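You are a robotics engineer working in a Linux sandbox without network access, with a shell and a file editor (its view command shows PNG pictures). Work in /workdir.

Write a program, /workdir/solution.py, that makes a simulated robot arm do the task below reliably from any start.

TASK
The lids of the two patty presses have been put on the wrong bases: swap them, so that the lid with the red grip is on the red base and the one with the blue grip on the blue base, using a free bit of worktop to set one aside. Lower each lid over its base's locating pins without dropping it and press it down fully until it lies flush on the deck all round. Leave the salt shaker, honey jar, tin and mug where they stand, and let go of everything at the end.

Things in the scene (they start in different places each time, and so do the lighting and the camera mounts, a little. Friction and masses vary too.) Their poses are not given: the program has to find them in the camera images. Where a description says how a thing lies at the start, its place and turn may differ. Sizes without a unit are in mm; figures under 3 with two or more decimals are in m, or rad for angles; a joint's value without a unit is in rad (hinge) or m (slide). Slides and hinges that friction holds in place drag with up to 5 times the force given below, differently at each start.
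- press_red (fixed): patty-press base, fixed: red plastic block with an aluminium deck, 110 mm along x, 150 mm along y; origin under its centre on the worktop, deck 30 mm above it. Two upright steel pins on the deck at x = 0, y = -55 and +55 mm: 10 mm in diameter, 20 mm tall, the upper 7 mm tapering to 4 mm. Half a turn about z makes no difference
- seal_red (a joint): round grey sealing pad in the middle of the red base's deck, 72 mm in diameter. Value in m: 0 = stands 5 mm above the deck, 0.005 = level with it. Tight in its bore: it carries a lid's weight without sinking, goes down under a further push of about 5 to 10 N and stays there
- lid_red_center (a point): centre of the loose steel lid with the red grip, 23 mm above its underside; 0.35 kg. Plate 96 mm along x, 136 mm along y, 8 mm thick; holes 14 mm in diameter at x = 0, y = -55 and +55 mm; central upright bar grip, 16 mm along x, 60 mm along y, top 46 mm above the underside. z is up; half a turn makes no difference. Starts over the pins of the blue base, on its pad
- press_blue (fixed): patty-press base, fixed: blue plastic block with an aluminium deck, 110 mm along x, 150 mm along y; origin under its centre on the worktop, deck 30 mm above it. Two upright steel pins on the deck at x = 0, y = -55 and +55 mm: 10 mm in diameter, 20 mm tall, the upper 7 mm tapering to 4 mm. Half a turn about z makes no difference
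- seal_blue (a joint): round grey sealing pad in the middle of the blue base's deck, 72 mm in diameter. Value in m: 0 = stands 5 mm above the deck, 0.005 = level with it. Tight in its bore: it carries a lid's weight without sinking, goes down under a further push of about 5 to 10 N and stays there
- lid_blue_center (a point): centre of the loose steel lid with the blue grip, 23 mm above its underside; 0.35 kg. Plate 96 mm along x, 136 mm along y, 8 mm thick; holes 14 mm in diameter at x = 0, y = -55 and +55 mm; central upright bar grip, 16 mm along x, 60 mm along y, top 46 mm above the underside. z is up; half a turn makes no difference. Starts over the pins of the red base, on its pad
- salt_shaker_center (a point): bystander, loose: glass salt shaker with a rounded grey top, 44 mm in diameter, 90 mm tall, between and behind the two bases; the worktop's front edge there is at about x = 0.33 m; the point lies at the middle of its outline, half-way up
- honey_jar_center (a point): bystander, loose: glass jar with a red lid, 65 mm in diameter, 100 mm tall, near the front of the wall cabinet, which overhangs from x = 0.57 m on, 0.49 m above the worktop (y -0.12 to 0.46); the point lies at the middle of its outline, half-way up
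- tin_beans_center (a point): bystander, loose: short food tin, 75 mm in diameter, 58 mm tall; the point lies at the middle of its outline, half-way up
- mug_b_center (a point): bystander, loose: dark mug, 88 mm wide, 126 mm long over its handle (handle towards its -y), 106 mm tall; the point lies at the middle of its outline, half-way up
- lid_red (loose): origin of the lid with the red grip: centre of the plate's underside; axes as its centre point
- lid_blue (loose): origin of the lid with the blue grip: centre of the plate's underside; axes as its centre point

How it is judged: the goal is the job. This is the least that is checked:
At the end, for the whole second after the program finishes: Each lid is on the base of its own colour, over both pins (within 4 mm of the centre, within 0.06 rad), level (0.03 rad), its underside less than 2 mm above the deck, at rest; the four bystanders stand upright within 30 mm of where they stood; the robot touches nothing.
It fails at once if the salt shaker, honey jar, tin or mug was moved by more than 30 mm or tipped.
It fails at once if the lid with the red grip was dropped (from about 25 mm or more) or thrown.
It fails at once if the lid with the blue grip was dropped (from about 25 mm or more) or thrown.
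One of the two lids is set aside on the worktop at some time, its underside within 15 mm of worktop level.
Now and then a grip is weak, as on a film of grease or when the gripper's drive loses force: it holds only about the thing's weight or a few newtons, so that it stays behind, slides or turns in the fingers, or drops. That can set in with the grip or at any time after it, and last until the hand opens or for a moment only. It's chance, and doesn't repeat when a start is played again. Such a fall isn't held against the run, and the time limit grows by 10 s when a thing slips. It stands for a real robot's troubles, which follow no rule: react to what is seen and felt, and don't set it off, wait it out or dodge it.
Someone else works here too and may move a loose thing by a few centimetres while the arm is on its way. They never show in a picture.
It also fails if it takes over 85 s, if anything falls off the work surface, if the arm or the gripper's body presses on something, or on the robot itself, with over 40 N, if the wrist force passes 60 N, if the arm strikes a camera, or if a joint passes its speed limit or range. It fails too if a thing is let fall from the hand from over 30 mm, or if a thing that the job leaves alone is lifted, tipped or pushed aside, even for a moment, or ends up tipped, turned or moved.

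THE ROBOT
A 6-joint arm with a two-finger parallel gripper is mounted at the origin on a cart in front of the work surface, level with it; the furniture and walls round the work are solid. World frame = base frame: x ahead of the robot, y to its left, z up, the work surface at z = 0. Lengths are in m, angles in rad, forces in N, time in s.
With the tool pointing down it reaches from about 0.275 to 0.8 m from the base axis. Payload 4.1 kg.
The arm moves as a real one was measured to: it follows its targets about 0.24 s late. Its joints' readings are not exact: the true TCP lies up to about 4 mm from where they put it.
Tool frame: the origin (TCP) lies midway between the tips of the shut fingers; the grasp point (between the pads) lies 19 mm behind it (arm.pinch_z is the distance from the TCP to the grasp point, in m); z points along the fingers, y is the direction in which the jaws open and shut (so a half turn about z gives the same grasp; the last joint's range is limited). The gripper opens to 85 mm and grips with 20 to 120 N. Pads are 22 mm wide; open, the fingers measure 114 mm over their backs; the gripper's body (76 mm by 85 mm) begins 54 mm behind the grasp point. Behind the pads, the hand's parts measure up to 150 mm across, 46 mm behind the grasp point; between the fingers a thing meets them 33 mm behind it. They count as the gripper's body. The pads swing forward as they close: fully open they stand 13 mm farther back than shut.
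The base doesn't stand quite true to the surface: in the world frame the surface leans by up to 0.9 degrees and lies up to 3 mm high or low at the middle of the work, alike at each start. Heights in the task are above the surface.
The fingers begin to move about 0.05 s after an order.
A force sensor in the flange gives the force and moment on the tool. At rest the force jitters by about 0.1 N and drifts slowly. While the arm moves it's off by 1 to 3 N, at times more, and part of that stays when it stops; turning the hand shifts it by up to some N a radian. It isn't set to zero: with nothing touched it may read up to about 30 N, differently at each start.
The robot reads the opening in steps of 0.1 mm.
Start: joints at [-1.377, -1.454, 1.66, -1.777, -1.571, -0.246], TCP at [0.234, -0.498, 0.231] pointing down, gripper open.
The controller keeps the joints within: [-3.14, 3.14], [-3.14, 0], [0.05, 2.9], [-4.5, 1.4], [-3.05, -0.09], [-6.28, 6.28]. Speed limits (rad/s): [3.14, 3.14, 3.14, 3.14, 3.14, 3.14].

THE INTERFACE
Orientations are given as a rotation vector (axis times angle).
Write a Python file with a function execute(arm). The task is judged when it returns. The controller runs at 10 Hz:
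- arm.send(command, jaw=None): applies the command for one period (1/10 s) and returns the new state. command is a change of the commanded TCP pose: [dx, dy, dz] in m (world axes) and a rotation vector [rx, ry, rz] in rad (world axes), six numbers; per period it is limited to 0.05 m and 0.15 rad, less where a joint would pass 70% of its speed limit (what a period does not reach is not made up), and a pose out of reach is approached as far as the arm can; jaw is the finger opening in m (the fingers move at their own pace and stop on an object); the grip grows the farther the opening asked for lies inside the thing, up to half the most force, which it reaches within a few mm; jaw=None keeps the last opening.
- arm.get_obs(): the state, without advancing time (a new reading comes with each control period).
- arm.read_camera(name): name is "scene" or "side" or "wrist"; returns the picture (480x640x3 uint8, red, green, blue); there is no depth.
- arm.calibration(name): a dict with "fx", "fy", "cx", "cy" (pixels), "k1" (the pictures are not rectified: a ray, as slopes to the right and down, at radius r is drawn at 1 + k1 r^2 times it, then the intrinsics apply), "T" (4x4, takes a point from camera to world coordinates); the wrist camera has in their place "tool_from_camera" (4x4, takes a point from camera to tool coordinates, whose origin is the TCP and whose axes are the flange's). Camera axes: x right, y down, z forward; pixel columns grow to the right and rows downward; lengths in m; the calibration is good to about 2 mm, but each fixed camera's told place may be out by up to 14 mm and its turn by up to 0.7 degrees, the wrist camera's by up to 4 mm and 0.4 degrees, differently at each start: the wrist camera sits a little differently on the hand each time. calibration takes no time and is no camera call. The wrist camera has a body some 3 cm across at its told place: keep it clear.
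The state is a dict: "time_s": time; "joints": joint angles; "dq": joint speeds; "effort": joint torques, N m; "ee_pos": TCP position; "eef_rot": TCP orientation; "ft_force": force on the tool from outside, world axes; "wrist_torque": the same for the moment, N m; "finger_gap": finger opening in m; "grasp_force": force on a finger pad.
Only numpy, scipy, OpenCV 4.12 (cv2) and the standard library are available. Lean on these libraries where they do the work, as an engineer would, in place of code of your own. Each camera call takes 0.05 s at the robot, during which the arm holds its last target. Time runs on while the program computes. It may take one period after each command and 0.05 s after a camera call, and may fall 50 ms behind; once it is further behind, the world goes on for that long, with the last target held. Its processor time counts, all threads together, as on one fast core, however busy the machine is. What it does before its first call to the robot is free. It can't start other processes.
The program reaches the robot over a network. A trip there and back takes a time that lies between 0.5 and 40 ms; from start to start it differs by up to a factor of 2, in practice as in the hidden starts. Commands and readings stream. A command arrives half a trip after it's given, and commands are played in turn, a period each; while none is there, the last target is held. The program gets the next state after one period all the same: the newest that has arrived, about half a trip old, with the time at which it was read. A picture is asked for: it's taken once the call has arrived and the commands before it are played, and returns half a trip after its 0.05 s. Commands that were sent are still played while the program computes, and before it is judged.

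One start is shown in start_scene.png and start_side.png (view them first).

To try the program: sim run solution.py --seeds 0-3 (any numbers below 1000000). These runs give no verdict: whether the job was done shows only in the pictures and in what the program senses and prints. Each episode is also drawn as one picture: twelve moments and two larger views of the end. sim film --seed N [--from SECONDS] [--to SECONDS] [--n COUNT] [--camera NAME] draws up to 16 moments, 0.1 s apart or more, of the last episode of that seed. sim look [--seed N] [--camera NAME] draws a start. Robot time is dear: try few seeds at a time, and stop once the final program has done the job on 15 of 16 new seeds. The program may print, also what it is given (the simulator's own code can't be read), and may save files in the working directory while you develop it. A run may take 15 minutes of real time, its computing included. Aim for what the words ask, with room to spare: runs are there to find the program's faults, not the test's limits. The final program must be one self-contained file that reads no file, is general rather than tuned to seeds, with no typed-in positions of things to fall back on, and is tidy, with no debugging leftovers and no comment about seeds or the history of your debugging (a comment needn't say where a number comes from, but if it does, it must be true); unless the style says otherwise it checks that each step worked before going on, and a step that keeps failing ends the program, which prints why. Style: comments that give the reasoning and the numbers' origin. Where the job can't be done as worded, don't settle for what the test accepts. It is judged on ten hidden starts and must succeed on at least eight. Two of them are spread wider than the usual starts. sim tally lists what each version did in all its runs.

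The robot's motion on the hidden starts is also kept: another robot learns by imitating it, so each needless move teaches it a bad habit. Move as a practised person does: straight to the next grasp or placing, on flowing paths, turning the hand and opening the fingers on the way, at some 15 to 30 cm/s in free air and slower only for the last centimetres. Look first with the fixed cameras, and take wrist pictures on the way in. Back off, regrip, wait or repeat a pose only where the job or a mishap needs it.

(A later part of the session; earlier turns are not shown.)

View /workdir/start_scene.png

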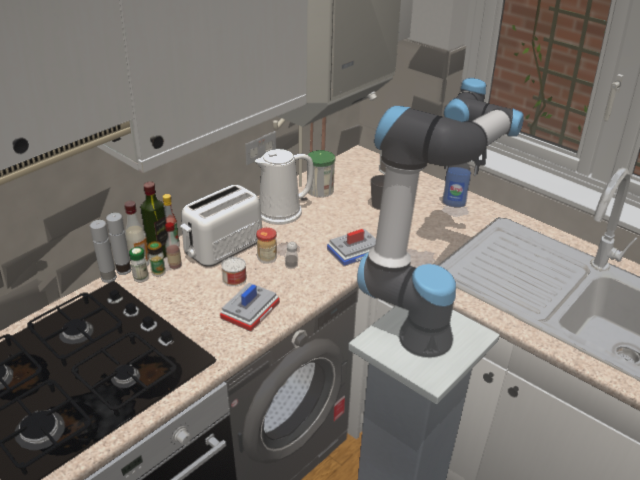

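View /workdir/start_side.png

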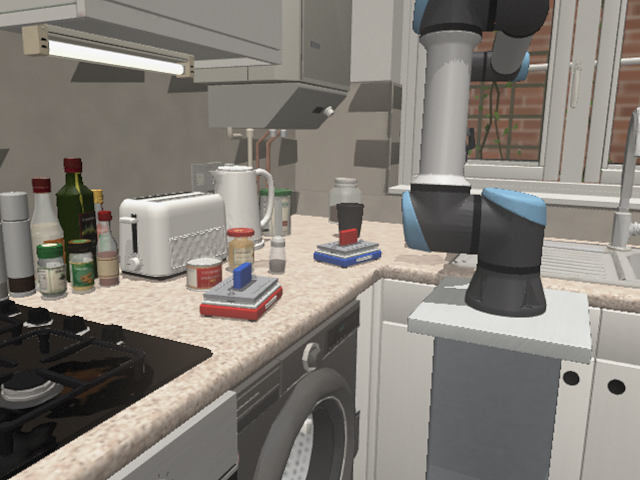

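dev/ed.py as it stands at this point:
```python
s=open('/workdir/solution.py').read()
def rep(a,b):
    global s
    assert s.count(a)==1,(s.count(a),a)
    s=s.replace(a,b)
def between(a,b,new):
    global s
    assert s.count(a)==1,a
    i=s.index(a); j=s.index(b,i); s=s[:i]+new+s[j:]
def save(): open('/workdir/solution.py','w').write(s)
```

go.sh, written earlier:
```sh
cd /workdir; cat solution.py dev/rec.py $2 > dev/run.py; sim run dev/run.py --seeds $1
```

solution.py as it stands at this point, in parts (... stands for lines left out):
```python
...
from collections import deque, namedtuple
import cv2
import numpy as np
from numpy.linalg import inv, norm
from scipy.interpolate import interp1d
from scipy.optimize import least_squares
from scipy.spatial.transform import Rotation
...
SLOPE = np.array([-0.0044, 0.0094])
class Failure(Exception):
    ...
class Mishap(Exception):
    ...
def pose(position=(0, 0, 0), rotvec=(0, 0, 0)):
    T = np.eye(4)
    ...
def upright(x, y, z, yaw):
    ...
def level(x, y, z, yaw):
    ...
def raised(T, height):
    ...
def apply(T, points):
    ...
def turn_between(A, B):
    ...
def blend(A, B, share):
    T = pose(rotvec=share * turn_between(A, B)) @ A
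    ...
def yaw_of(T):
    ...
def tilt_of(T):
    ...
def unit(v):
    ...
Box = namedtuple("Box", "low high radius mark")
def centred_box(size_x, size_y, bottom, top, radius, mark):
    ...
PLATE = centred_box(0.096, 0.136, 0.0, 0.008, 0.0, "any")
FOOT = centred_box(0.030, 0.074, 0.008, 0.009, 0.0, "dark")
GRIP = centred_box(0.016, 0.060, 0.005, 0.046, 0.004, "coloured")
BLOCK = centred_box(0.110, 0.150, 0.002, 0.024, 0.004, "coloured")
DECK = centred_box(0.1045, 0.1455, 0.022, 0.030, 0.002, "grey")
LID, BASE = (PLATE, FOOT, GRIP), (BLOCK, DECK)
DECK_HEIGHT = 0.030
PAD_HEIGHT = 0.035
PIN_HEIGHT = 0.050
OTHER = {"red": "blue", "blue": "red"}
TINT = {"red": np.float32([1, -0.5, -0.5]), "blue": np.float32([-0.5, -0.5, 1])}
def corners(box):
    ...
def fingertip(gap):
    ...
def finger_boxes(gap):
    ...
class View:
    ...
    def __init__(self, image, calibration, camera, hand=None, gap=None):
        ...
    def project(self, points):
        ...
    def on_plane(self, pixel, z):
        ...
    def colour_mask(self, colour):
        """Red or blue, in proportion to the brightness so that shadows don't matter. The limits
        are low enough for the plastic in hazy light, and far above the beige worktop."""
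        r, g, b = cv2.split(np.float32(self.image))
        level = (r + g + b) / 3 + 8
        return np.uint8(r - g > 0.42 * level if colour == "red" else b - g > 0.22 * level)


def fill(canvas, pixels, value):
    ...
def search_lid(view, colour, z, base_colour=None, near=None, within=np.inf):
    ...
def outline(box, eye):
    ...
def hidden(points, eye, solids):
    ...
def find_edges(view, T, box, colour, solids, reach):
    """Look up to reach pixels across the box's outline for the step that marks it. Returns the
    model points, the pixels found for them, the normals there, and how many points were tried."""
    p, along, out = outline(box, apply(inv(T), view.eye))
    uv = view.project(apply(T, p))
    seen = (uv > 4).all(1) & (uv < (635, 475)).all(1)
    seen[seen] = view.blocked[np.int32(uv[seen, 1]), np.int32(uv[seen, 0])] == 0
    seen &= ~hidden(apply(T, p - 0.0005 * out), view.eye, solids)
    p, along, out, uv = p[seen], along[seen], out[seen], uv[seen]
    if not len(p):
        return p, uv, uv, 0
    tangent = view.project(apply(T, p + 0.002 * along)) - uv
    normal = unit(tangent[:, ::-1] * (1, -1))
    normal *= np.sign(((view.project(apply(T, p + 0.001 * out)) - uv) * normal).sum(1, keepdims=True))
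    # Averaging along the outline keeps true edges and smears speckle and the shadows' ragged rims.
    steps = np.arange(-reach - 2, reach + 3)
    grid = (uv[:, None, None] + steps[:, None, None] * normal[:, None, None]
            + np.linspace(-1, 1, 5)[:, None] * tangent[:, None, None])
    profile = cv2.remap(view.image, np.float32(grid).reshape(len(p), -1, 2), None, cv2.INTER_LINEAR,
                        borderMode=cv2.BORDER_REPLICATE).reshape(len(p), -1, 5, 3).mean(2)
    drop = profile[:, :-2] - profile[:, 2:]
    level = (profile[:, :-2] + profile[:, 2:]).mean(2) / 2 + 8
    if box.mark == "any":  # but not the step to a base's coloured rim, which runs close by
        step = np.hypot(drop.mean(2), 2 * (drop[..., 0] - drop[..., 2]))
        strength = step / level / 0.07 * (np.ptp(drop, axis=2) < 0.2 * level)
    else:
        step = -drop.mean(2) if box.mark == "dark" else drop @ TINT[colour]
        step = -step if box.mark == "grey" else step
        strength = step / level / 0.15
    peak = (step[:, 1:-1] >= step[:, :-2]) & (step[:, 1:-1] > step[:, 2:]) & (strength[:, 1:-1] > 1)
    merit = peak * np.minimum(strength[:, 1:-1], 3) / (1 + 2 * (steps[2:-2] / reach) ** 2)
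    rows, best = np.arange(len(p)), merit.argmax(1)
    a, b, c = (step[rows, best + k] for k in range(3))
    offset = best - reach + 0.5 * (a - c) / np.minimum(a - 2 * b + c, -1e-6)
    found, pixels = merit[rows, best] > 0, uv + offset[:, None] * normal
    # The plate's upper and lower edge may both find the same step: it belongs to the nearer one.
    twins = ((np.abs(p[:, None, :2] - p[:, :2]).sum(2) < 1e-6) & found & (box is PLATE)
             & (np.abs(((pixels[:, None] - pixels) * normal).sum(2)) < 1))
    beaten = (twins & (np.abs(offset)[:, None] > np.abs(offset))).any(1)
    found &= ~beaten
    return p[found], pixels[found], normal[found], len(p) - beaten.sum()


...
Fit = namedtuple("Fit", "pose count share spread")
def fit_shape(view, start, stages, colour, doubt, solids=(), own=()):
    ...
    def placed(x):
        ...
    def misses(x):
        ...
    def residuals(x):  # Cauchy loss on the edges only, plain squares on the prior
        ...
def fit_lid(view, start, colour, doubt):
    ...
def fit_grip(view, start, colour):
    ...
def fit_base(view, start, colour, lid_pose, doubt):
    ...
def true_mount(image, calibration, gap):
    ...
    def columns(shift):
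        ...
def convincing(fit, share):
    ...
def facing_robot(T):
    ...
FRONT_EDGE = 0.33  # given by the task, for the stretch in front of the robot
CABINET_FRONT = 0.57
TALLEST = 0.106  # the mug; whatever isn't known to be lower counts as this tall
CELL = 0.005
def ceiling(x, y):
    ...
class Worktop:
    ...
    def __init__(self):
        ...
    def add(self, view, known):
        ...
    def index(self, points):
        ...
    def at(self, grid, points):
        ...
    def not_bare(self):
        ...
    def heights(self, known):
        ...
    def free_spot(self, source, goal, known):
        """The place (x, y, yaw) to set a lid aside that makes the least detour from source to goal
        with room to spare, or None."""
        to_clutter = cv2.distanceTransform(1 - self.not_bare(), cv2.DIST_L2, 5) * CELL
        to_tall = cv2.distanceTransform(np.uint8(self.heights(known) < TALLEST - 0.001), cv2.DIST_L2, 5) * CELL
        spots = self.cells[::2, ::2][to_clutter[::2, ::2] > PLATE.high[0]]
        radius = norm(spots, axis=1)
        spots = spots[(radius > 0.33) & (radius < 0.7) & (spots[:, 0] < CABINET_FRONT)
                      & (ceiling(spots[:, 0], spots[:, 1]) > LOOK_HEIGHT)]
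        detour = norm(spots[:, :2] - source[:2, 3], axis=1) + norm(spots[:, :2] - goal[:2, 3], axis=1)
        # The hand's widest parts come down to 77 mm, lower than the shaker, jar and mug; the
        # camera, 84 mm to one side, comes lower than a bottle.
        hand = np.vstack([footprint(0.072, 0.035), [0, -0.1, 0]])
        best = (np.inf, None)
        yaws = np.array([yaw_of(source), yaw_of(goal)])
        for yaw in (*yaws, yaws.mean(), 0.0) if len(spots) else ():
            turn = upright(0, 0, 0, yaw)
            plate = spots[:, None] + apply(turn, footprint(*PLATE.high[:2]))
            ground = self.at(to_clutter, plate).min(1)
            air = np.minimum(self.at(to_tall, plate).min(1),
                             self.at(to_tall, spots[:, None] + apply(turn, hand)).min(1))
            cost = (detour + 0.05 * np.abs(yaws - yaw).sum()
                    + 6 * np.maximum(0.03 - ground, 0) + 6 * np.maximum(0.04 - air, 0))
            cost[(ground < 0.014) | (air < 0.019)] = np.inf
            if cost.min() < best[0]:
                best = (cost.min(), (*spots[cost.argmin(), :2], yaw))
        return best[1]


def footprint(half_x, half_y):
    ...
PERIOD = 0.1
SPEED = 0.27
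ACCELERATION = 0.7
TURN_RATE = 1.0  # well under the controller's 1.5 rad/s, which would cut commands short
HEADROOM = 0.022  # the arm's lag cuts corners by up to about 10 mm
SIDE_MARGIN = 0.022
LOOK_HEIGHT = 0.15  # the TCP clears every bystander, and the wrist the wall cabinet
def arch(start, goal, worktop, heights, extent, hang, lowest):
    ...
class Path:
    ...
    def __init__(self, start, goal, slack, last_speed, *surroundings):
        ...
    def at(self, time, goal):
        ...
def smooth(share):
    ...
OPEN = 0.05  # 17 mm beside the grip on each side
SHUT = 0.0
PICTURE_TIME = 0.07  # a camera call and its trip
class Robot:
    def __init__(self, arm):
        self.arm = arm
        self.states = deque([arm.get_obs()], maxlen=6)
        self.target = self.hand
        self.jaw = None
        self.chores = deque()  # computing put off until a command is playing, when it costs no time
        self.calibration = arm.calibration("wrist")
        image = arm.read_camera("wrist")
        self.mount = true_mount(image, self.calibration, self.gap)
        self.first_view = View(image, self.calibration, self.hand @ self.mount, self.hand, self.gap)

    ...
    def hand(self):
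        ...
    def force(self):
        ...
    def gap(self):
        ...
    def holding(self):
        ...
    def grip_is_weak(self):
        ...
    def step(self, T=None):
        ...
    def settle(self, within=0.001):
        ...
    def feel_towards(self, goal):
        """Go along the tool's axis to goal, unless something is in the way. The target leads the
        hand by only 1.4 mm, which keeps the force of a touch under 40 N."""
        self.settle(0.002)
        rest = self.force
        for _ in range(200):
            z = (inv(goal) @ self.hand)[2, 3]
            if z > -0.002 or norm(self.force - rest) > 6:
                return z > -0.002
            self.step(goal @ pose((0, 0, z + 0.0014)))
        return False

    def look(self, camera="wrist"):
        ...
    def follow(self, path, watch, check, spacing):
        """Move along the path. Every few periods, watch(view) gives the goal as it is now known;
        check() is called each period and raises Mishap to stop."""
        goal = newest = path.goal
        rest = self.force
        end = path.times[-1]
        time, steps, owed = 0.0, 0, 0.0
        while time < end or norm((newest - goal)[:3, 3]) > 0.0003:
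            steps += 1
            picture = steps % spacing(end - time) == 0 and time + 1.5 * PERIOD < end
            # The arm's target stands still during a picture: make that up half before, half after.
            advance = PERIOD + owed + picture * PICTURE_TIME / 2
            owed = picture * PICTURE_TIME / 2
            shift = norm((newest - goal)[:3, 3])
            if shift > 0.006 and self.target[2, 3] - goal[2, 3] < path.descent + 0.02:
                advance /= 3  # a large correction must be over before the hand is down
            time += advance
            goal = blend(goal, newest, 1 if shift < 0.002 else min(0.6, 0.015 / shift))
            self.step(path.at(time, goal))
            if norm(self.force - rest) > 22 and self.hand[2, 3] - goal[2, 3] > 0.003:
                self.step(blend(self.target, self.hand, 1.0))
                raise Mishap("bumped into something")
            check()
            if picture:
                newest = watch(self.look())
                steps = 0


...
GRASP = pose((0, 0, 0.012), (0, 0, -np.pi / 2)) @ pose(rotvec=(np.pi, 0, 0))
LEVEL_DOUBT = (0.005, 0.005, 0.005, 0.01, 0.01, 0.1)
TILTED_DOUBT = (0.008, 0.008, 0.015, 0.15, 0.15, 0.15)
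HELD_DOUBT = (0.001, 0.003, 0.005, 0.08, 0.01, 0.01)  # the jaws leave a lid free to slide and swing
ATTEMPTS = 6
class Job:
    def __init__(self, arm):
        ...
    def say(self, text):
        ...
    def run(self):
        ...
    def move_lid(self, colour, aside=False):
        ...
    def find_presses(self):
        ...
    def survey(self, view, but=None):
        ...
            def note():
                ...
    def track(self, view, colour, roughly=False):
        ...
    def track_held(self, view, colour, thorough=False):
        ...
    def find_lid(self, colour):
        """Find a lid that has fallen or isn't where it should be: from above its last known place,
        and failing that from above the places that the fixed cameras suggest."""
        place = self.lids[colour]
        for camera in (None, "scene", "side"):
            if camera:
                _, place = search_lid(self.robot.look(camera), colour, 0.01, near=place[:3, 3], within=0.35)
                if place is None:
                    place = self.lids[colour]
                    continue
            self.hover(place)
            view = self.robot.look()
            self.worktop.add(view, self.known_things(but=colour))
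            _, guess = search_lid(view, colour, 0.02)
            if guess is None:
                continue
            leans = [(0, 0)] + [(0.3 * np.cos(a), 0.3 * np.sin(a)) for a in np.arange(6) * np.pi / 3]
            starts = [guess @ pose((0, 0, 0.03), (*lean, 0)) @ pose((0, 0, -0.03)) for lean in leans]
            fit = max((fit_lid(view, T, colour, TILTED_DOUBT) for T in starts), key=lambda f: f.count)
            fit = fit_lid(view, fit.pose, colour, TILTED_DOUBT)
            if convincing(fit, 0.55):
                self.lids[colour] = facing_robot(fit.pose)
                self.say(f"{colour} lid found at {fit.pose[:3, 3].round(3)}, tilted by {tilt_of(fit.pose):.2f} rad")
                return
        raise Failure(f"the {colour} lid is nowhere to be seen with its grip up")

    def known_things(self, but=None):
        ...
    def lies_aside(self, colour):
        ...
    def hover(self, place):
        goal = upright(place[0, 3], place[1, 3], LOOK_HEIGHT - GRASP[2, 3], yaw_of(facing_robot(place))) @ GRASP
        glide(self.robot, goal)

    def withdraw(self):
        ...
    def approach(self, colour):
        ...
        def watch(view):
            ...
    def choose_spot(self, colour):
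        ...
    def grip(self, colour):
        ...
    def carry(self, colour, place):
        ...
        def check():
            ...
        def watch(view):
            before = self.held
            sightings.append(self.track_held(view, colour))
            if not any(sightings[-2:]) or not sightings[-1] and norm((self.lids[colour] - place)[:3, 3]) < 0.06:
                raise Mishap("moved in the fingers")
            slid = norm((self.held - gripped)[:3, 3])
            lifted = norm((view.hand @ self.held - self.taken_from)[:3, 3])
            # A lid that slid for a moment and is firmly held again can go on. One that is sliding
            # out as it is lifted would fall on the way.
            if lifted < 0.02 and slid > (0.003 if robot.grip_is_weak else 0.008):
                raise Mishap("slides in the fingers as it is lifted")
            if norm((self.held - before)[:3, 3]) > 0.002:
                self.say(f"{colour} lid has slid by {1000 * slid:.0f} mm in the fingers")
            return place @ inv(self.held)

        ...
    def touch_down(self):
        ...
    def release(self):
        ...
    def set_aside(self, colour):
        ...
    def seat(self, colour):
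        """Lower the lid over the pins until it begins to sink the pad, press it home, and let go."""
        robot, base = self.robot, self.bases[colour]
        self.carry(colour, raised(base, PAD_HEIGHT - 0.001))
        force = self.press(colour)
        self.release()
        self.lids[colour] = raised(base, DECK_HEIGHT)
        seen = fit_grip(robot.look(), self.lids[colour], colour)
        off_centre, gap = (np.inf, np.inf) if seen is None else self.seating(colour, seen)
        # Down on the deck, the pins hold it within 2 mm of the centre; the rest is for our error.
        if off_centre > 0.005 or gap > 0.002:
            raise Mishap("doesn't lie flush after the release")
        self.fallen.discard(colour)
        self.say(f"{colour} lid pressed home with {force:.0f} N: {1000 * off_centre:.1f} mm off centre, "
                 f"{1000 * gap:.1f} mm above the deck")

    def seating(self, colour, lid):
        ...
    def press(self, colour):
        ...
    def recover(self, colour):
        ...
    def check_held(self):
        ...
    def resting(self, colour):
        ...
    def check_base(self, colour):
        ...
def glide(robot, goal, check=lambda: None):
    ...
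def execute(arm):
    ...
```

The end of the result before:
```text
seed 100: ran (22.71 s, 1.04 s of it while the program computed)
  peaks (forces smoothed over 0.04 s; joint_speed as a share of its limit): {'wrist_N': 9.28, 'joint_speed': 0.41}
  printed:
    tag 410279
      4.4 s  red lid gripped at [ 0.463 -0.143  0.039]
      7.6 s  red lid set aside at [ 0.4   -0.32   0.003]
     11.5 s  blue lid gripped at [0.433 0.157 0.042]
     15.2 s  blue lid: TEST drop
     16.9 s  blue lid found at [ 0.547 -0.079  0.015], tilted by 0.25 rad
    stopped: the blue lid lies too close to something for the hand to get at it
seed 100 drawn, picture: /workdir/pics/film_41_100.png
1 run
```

```bash
cd /workdir && cat > dev/t_c.py <<'E'
_sa=Job.set_aside
def _moved(self,colour):
    _sa(self,colour); self.lids[colour]=self.lids[colour]@upright(0.03,-0.035,0,0.35)
Job.set_aside=_moved
E
bash dev/go.sh 101,102 dev/t_c.py
```

```text
seed 101: ran (28.49 s, 0.34 s of it while the program computed)
  peaks (forces smoothed over 0.04 s; joint_speed as a share of its limit): {'wrist_N': 22.7, 'joint_speed': 0.39}
  printed:
    tag 460210
      5.1 s  red lid gripped at [0.439 0.215 0.042]
      5.5 s  red lid: slides in the fingers as it is lifted
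      7.6 s  red lid gripped at [0.439 0.214 0.042]
      9.1 s  red lid has slid by 4 mm in the fingers
     11.2 s  red lid set aside at [ 0.41  -0.07   0.004]
     13.8 s  blue lid gripped at [ 0.436 -0.251  0.037]
     18.5 s  blue lid pressed home with 23 N: 0.7 mm off centre, 0.2 mm above the deck
     22.0 s  red lid gripped at [ 0.41  -0.07   0.004]
     26.0 s  red lid pressed home with 22 N: 0.4 mm off centre, -0.3 mm above the deck
     27.2 s  done: both lids lie flush on their own bases
seed 102: ran (26.52 s, 0.34 s of it while the program computed)
  peaks (forces smoothed over 0.04 s; joint_speed as a share of its limit): {'wrist_N': 21.25, 'joint_speed': 0.39}
  printed:
    tag 594197
      5.2 s  blue lid gripped at [0.404 0.269 0.042]
      8.6 s  blue lid set aside at [0.39  0.1   0.005]
     11.7 s  red lid gripped at [ 0.478 -0.205  0.037]
     16.5 s  red lid pressed home with 20 N: 0.6 mm off centre, 0.2 mm above the deck
     19.5 s  blue lid gripped at [0.39  0.1   0.005]
     23.9 s  blue lid pressed home with 22 N: 0.6 mm off centre, 0.4 mm above the deck
     25.2 s  done: both lids lie flush on their own bases
seed 101 drawn, picture: /workdir/pics/film_43_101.png
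seed 102 drawn, picture: /workdir/pics/film_43_102.png
2 run
```

```bash
cd /workdir/dev && cat > e11.py <<'E'
from ed import *
rep("""        level = (r + g + b) / 3 + 8
        return np.uint8(r - g > 0.42 * level if colour == "red" else b - g > 0.22 * level)""","""        light = (r + g + b) / 3 + 8
        return np.uint8(r - g > 0.42 * light if colour == "red" else b - g > 0.22 * light)""")
rep("    level = (profile[:, :-2]","    light = (profile[:, :-2]")
rep("strength = step / level / 0.07 * (np.ptp(drop, axis=2) < 0.2 * level)","strength = step / light / 0.07 * (np.ptp(drop, axis=2) < 0.2 * light)")
rep("strength = step / level / 0.15","strength = step / light / 0.15")
rep("self.step(blend(self.target, self.hand, 1.0))","self.step(self.hand)")
rep("""        goal = upright(place[0, 3], place[1, 3], LOOK_HEIGHT - GRASP[2, 3], yaw_of(facing_robot(place))) @ GRASP
        glide(self.robot, goal)""","""        above = upright(*place[:2, 3], LOOK_HEIGHT - GRASP[2, 3], yaw_of(facing_robot(place)))
        glide(self.robot, above @ GRASP)""")
rep("""                self.say(f"{colour} lid found at {fit.pose[:3, 3].round(3)}, tilted by {tilt_of(fit.pose):.2f} rad")""",
"""                self.say(f"{colour} lid found at {fit.pose[:3, 3].round(3)}, "
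                         f"tilted by {tilt_of(fit.pose):.2f} rad")""")
rep("""        robot, base = self.robot, self.bases[colour]
        self.carry(colour, raised(base, PAD""","""        robot, base = self.robot, self.bases[colour]
        self.carry(colour, raised(base, PAD""")
save()
E
python3 e11.py; cd ..; awk 'length>110{print FILENAME":"FNR": "length}' solution.py; python3 -m pyflakes solution.py 2>&1 | head; python3 - <<'E'
import ast,re
s=open('solution.py').read(); t=ast.parse(s)
names={n.name for n in ast.walk(t) if isinstance(n,(ast.FunctionDef,ast.ClassDef))}|{x.id for n in t.body if isinstance(n,ast.Assign) for tg in n.targets for x in ast.walk(tg) if isinstance(x,ast.Name)}
print([n for n in names if len(re.findall(r'\b'+n+r'\b',s))<2])
E
grep -n -i "seed\|debug\|todo" solution.py; sim run solution.py --seeds 200-203
```

```text
solution.py:463: 111
solution.py:980: 112
['execute']
185:        seed = view.on_plane(centroid, z + 0.03)
186:        pixel = norm(seed - view.eye) / view.focal[0]
187:        if (area * pixel ** 2 < 2.5e-4 or seed[0] < 0.1 or not 0.2 < norm(seed[:2]) < 0.9
188:                or near is not None and norm(seed[:2] - near[:2]) > within):
192:        origin = view.project(seed - (0, 0, 0.03)) - 64 / zoom
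195:            T = upright(seed[0], seed[1], z, yaw)
211:                x, y, _ = view.on_plane(view.project(seed) + (np.array(at) - 16) / zoom, seed[2])
seed 200: ran (25.25 s, 0.61 s of it while the program computed)
  peaks (forces smoothed over 0.04 s; joint_speed as a share of its limit): {'wrist_N': 21.14, 'joint_speed': 0.35}
  printed:
      5.1 s  blue lid gripped at [0.452 0.163 0.041]
      8.4 s  blue lid set aside at [ 0.42  -0.08   0.003]
     11.4 s  red lid gripped at [ 0.532 -0.214  0.037]
     15.8 s  red lid pressed home with 19 N: 0.5 mm off centre, 0.7 mm above the deck
     18.9 s  blue lid gripped at [ 0.42  -0.08   0.003]
     22.6 s  blue lid pressed home with 21 N: 0.4 mm off centre, 0.3 mm above the deck
     23.9 s  done: both lids lie flush on their own bases
seed 201: ran (27.92 s, 0.59 s of it while the program computed)
  peaks (forces smoothed over 0.04 s; joint_speed as a share of its limit): {'wrist_N': 18.42, 'joint_speed': 0.32}
  printed:
      5.3 s  blue lid gripped at [0.49  0.317 0.042]
      8.4 s  blue lid set aside at [0.47  0.14  0.005]
     11.6 s  red lid gripped at [ 0.445 -0.186  0.038]
     16.1 s  red lid pressed home with 20 N: 0.7 mm off centre, 0.6 mm above the deck
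     18.6 s  blue lid gripped at [0.47  0.14  0.005]
     18.9 s  blue lid: slides in the fingers as it is lifted
     21.0 s  blue lid gripped at [0.47  0.14  0.005]
     25.4 s  blue lid pressed home with 19 N: 0.8 mm off centre, -0.6 mm above the deck
     26.6 s  done: both lids lie flush on their own bases
seed 202: ran (29.06 s, 0.43 s of it while the program computed)
  peaks (forces smoothed over 0.04 s; joint_speed as a share of its limit): {'wrist_N': 22.32, 'joint_speed': 0.28}
  printed:
      5.0 s  blue lid gripped at [0.443 0.135 0.041]
      8.5 s  blue lid set aside at [ 0.4   -0.12   0.004]
     11.4 s  red lid gripped at [ 0.332 -0.372  0.038]
     16.2 s  red lid pressed home with 19 N: 0.7 mm off centre, 0.1 mm above the deck
     19.2 s  blue lid gripped at [ 0.4   -0.12   0.004]
     19.9 s  blue lid: bumped into something
     26.4 s  blue lid pressed home with 23 N: 2.4 mm off centre, -1.0 mm above the deck
     27.7 s  done: both lids lie flush on their own bases
seed 203: ran (27.1 s, 0.59 s of it while the program computed)
  peaks (forces smoothed over 0.04 s; joint_speed as a share of its limit): {'wrist_N': 21.25, 'joint_speed': 0.35}
  printed:
      5.7 s  blue lid gripped at [0.469 0.324 0.043]
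      8.8 s  blue lid set aside at [0.41  0.16  0.006]
     12.3 s  red lid gripped at [ 0.492 -0.17   0.037]
     17.3 s  red lid pressed home with 20 N: 0.5 mm off centre, 0.2 mm above the deck
     20.3 s  blue lid gripped at [0.41  0.16  0.006]
     24.6 s  blue lid pressed home with 22 N: 0.5 mm off centre, 0.4 mm above the deck
     25.8 s  done: both lids lie flush on their own bases
seed 200 drawn, picture: /workdir/pics/film_47_200.png
seed 201 drawn, picture: /workdir/pics/film_47_201.png
seed 202 drawn, picture: /workdir/pics/film_47_202.png
seed 203 drawn, picture: /workdir/pics/film_47_203.png
4 run
```

```bash
cd /workdir && sim film --seed 202 --from 19.0 --to 22.3 --n 12 --camera wrist; ls -t pics | head -2
```

View /workdir/pics/film_47_202.png

```text
picture: /workdir/pics/part_2_202.png
part_2_202.png
film_47_203.png
```

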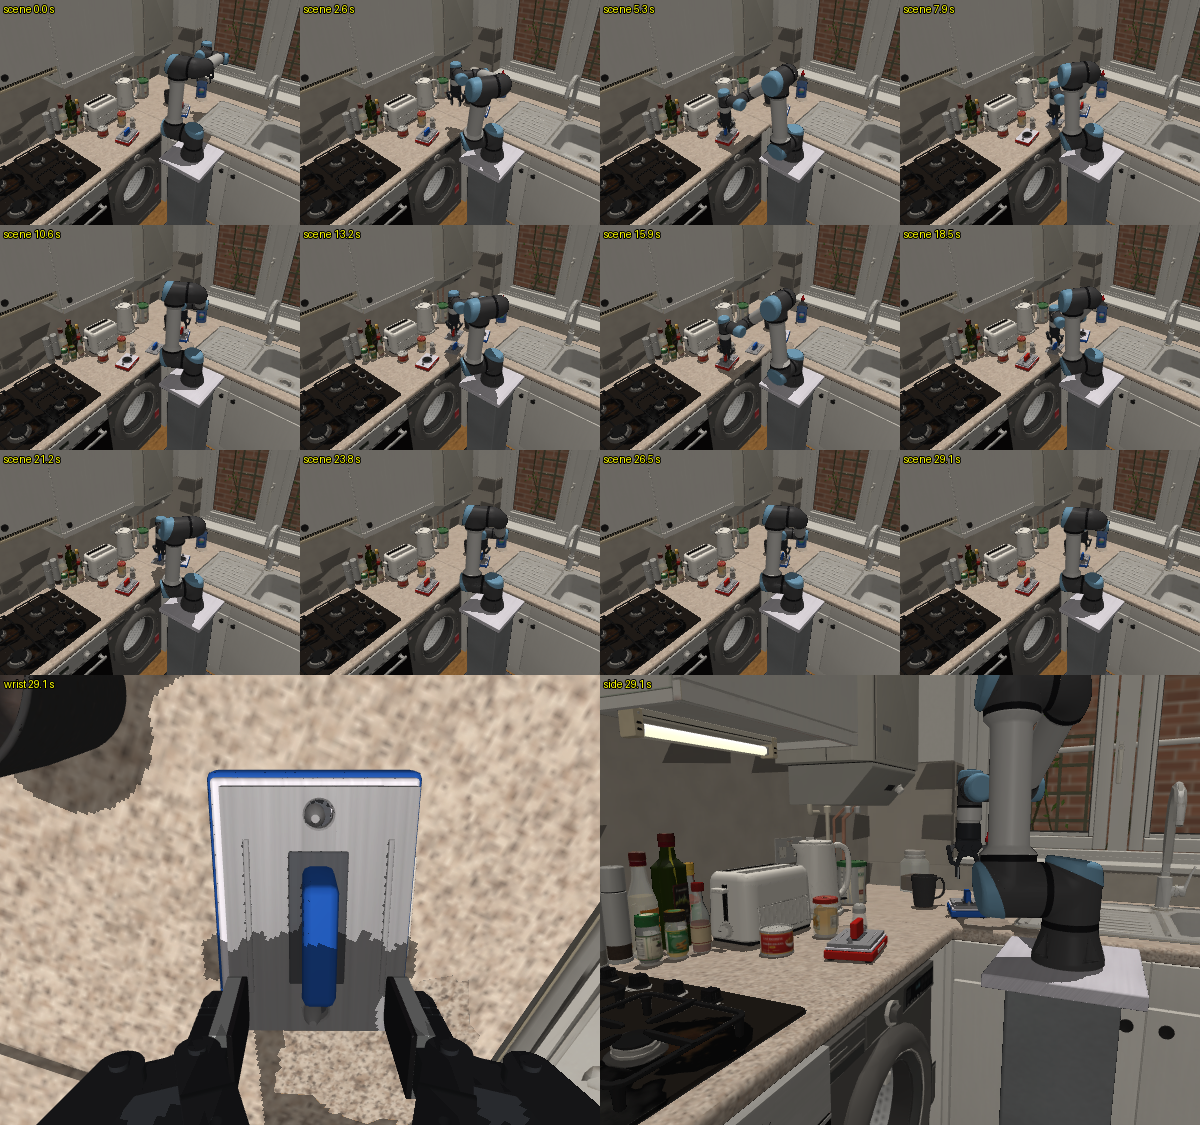

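```bash
cd /workdir && bash dev/go.sh 202 dev/short.py | tee dev/out.txt; T=$(grep -o 'tag [0-9]*' dev/out.txt | cut -c5-); python3 dev/an.py t $T 17.5 22
```

View /workdir/pics/part_2_202.png

```text
seed 202: ran (28.21 s, 0.47 s of it while the program computed)
  peaks (forces smoothed over 0.04 s; joint_speed as a share of its limit): {'wrist_N': 22.09, 'joint_speed': 0.28}
  printed:
    tag 571660
      5.0 s  blue lid gripped at [0.443 0.135 0.041]
      5.4 s  blue lid: slides in the fingers as it is lifted
      7.5 s  blue lid gripped at [0.444 0.135 0.041]
     11.0 s  blue lid set aside at [ 0.4   -0.12   0.004]
     14.0 s  red lid gripped at [ 0.332 -0.372  0.038]
     18.8 s  red lid pressed home with 19 N: 0.6 mm off centre, 0.0 mm above the deck
     21.7 s  blue lid gripped at [ 0.4   -0.12   0.004]
     25.6 s  blue lid pressed home with 20 N: 0.3 mm off centre, -0.7 mm above the deck
     26.9 s  done: both lids lie flush on their own bases
seed 202 drawn, picture: /workdir/pics/film_48_202.png
1 run
17.52 [443.5 135.2  52. ] [443.3 135.1  54.3] v 27 F[-0.2  0.2 -3.1] gap 15.2 60
17.61       held red True [ 0.1 -0.5  0.2  0.  -0.   0. ] 
17.71 [443.5 135.2  50.8] [443.7 135.2  52.8] v  8 F[-2.7  0.   8.3] gap 15.2 62
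17.81 [443.5 135.2  49.6] [443.8 135.2  52.4] v  4 F[-2.6  0.4  8.5] gap 15.2 62
17.91 [443.5 135.2  48.4] [443.8 135.2  51.6] v  8 F[-2.9  0.5  9.4] gap 15.2 62
18.01 [443.4 135.2  47.3] [443.8 135.2  50.6] v 10 F[-3.3  1.   8.9] gap 15.2 62
18.11 [443.4 135.2  47.3] [443.8 135.2  49.5] v 11 F[-2.4  0.7  9.3] gap 15.2 62
18.21 [443.4 135.2  47.3] [443.8 135.2  48.6] v  9 F[-1.9  0.5  9.1] gap 15.2 62
18.31 [443.3 135.2  47.2] [443.8 135.2  48.2] v  4 F[-3.9  0.1 12.7] gap 15.2 63
18.41 [443.3 135.2  46.8] [443.9 135.2  48.2] v  1 F[-4.3 -0.  16.2] gap 15.2 63
18.49       held red True [ 0.1 -0.5  0.2  0.  -0.   0. ] 
18.59 [443.3 135.2  48.1] [444.1 135.2  48. ] v  1 F[0.5 1.1 0.5] gap 16.7 0
18.69 [443.3 135.2  48.1] [443.3 135.2  47.3] v 11 F[-0.4  0.2  0. ] gap 31.1 0
18.87 [443.3 135.2  52.7] [443.3 135.2  47.8] v  3 F[-0.3 -0.1 -0.2] gap 50.0 0
18.97 [443.3 135.2  64.2] [443.2 135.1  48.9] v 10 F[ 0.2  0.5 -0.7] gap 50.0 0
19.07 [443.3 135.2  90.1] [443.2 135.1  52.8] v 39 F[ 0.   0.6 -2. ] gap 50.0 0
19.15       track blue False [ 399.9 -120.     4.2    0.6    0.2   12.4] [[ 0.5 -0.   0.4 80.8]]
19.25 [441.6 131.8 110.5] [443.8 135.1  73.8] v114 F[ 0.2  0.1 -0.3] gap 50.0 0
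19.35 [434.7 117.5 117.9] [443.4 134.4  86.1] v123 F[-0.1  0.8 -0.9] gap 50.0 0
19.45 [421.8  86.7 124.3] [441.6 130.3  99.3] v139 F[ 0.2  2.4 -0.1] gap 50.0 0
19.53       track blue False [ 399.9 -120.     4.2    0.6    0.2   12.4] [[ 0.5 -0.   0.4 80.8]]
19.63 [410.6  52.2 126.4] [430.9 105.3 116.6] v176 F[-0.2  0.6 -0.8] gap 50.0 0
19.73 [404.2  25.9 126.5] [424.5  88.4 121.4] v187 F[ 0.   1.1 -0.5] gap 50.0 0
19.83 [398.4 -10.  126.5] [417.4  65.5 124.2] v241 F[ 0.1  1.  -0.1] gap 50.0 0
19.92       track blue False [ 399.9 -120.     4.2    0.6    0.2   12.4] [[ 0.5 -0.   0.4 80.8]]
20.02 [395.8 -46.3 125.4] [406.1  18.1 126.1] v266 F[ 0.3 -0.4 -1.2] gap 50.0 0
20.12 [396.3 -81.5 116.4] [402.3  -4.  126.1] v225 F[-0.8  1.6  0.5] gap 50.0 0
20.20       track blue True [ 400.  -120.     1.5    0.6    0.2   12.4] [[ 0.5 -0.   0.4 80.8]]
20.30 [ 398.8 -109.3   96.5] [399.2 -52.1 121.1] v264 F[ 0.1  0.6 -0. ] gap 50.0 0
20.40 [ 400.3 -120.4   71.8] [399.1 -73.1 114.9] v218 F[-0.2  0.   0.8] gap 50.0 0
20.48       track blue True [ 399.8 -119.1    3.4    0.6    0.2   12.4] [[ 0.5 -0.   0.4 80.8]]
20.58 [ 400.1 -119.9   48.4] [ 400.4 -105.    89.5] v223 F[-0.2  0.8 -0.6] gap 50.0 0
20.68 [ 399.9 -119.4   32.4] [ 400.8 -113.4   75.7] v162 F[-0.1 -0.2  0.6] gap 50.0 0
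20.77       track blue True [ 399.7 -119.5    3.5    0.6    0.2   12.5] [[ 0.5 -0.   0.4 80.8]]
20.87 [ 399.7 -119.7   21.3] [ 400.4 -118.4   47.8] v155 F[-0.5  1.1 -0.8] gap 50.0 0
20.97 [ 399.7 -119.7   15.5] [ 400.3 -119.2   37.4] v103 F[-0.4  0.4 -0.3] gap 50.0 0
21.07 [ 399.7 -119.7   15.5] [ 400.1 -119.5   28.3] v 91 F[ 0.3  1.6 -0.6] gap 50.0 0
21.17 [ 399.7 -119.7   15.5] [ 399.8 -119.6   21.9] v 65 F[ 0.3  0.3 -0.6] gap 50.0 0
21.25       track blue True [ 399.8 -119.8    3.7    0.6    0.2   12.4] [[ 0.5 -0.   0.4 80.8]]
21.35 [ 399.9 -120.    15.7] [ 399.7 -119.6   17. ] v 26 F[-0.1  0.8 -0.1] gap 48.6 0
21.45 [ 399.9 -120.    15.7] [ 399.7 -119.7   16.2] v  8 F[ 0.1  0.6 -0.2] gap 34.3 0
21.55 [ 399.9 -120.    15.7] [ 399.8 -119.8   15.9] v  3 F[-0.   1.  -0.1] gap 19.3 0
21.65 [ 399.9 -120.    15.7] [ 400. -120.   16.] v  2 F[-1.7  2.4  7.2] gap 15.2 60
21.73       held blue True [ 0.1 -0.4  0.3  0.   0.  -0. ] 
21.82 [ 399.9 -120.    20.3] [ 400. -120.   16.] v  0 F[-1.4  2.   6.4] gap 15.2 60
21.93 [ 399.9 -120.    31.7] [ 399.7 -119.8   16.5] v  7 F[-0.3  0.2 -5.3] gap 15.2 58
```

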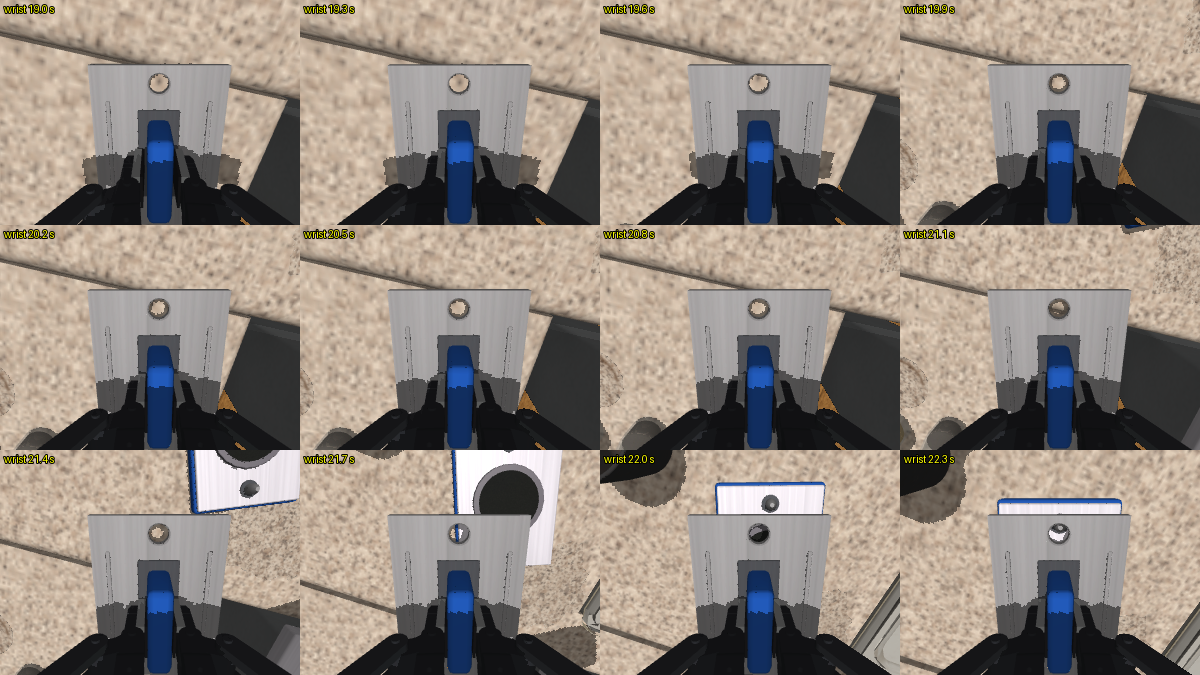

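```bash
cd /workdir/dev && cat > e12.py <<'E'
import ed,re
from ed import *
rep("""        rest = self.force
        end = path.times[-1]""","""        end = path.times[-1]""")
rep("""        self.jaw = None
""","""        self.jaw = None
        self.untouched = self.force  # the sensor isn't set to zero
""")
rep("""            if norm(self.force - rest) > 22 and self.hand[2, 3] - goal[2, 3] > 0.003:
""","""            # Contact is in order as a path begins and ends. Between, 22 N is far more than the
            # lid's weight and the sensor's drift.
            under_way = time > 0.4 and self.hand[2, 3] - goal[2, 3] > 0.003
            if under_way and norm(self.force - self.untouched) > 22:
""")
rep("""        to_tall = cv2.distanceTransform(np.uint8(self.heights(known) < TALLEST - 0.001), cv2.DIST_L2, 5) * CELL
""","""        low = np.uint8(self.heights(known) < TALLEST - 0.001)
        to_tall = cv2.distanceTransform(low, cv2.DIST_L2, 5) * CELL
""")
rep("""            if not any(sightings[-2:]) or not sightings[-1] and norm((self.lids[colour] - place)[:3, 3]) < 0.06:
""","""            nearly_there = norm((self.lids[colour] - place)[:3, 3]) < 0.06
            if not any(sightings[-1 if nearly_there else -2:]):
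""")
ed.s=re.sub(r'\bseed\b','blob',ed.s)
save()
E
python3 e12.py; cd ..; awk 'length>110' solution.py; sim run solution.py --seeds 300-303
```

```text
seed 300: ran (28.14 s, 0.54 s of it while the program computed)
  peaks (forces smoothed over 0.04 s; joint_speed as a share of its limit): {'wrist_N': 23.2, 'joint_speed': 0.29}
  printed:
      4.8 s  red lid gripped at [0.442 0.157 0.042]
      5.9 s  red lid has slid by 5 mm in the fingers
      8.1 s  red lid set aside at [ 0.4   -0.04   0.004]
     11.1 s  blue lid gripped at [ 0.343 -0.313  0.038]
     11.8 s  blue lid: slipped out of the fingers
     14.3 s  blue lid gripped at [ 0.343 -0.312  0.035]
     19.0 s  blue lid pressed home with 20 N: 0.4 mm off centre, -0.1 mm above the deck
     21.7 s  red lid gripped at [ 0.4   -0.04   0.005]
     25.6 s  red lid pressed home with 22 N: 0.5 mm off centre, -0.5 mm above the deck
     26.8 s  done: both lids lie flush on their own bases
seed 301: ran (26.0 s, 0.39 s of it while the program computed)
  peaks (forces smoothed over 0.04 s; joint_speed as a share of its limit): {'wrist_N': 20.71, 'joint_speed': 0.39}
  printed:
      5.5 s  red lid gripped at [0.481 0.277 0.044]
      8.9 s  red lid set aside at [0.5   0.04  0.006]
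     11.8 s  blue lid gripped at [ 0.49  -0.15   0.039]
     16.7 s  blue lid pressed home with 20 N: 0.6 mm off centre, -0.5 mm above the deck
     19.7 s  red lid gripped at [0.5   0.04  0.006]
     23.5 s  red lid pressed home with 20 N: 0.6 mm off centre, -0.1 mm above the deck
     24.7 s  done: both lids lie flush on their own bases
seed 302: ran (70.2 s, 1.57 s of it while the program computed)
  peaks (forces smoothed over 0.04 s; joint_speed as a share of its limit): {'wrist_N': 1.35, 'joint_speed': 0.28}
  printed:
     11.3 s  red lid: no free bit of worktop seen yet
     15.0 s  red lid found at [0.467 0.213 0.041], tilted by 0.02 rad
     22.8 s  red lid: no free bit of worktop seen yet
     26.5 s  red lid found at [0.467 0.213 0.042], tilted by 0.02 rad
     34.4 s  red lid: no free bit of worktop seen yet
     38.0 s  red lid found at [0.467 0.213 0.042], tilted by 0.02 rad
     45.9 s  red lid: no free bit of worktop seen yet
     49.5 s  red lid found at [0.467 0.213 0.042], tilted by 0.02 rad
     57.4 s  red lid: no free bit of worktop seen yet
     61.0 s  red lid found at [0.467 0.213 0.042], tilted by 0.02 rad
     68.9 s  red lid: no free bit of worktop seen yet
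    stopped: the red lid could not be put in place in 6 tries
seed 303: ran (29.37 s, 0.61 s of it while the program computed)
  peaks (forces smoothed over 0.04 s; joint_speed as a share of its limit): {'wrist_N': 23.37, 'joint_speed': 0.24}
  printed:
      3.2 s  red lid: not seen where it was expected
      5.5 s  red lid gripped at [0.43  0.114 0.04 ]
      8.9 s  red lid set aside at [ 0.4   -0.14   0.004]
     12.1 s  blue lid gripped at [ 0.369 -0.4    0.036]
     12.5 s  blue lid: slides in the fingers as it is lifted
     14.6 s  blue lid gripped at [ 0.369 -0.4    0.036]
     19.5 s  blue lid pressed home with 21 N: 0.7 mm off centre, 0.3 mm above the deck
     22.9 s  red lid gripped at [ 0.4   -0.14   0.003]
     26.9 s  red lid pressed home with 19 N: 0.5 mm off centre, 0.0 mm above the deck
     28.1 s  done: both lids lie flush on their own bases
seed 300 drawn, picture: /workdir/pics/film_52_300.png
seed 301 drawn, picture: /workdir/pics/film_52_301.png
seed 302 drawn, picture: /workdir/pics/film_52_302.png
seed 303 drawn, picture: /workdir/pics/film_52_303.png
4 run
```

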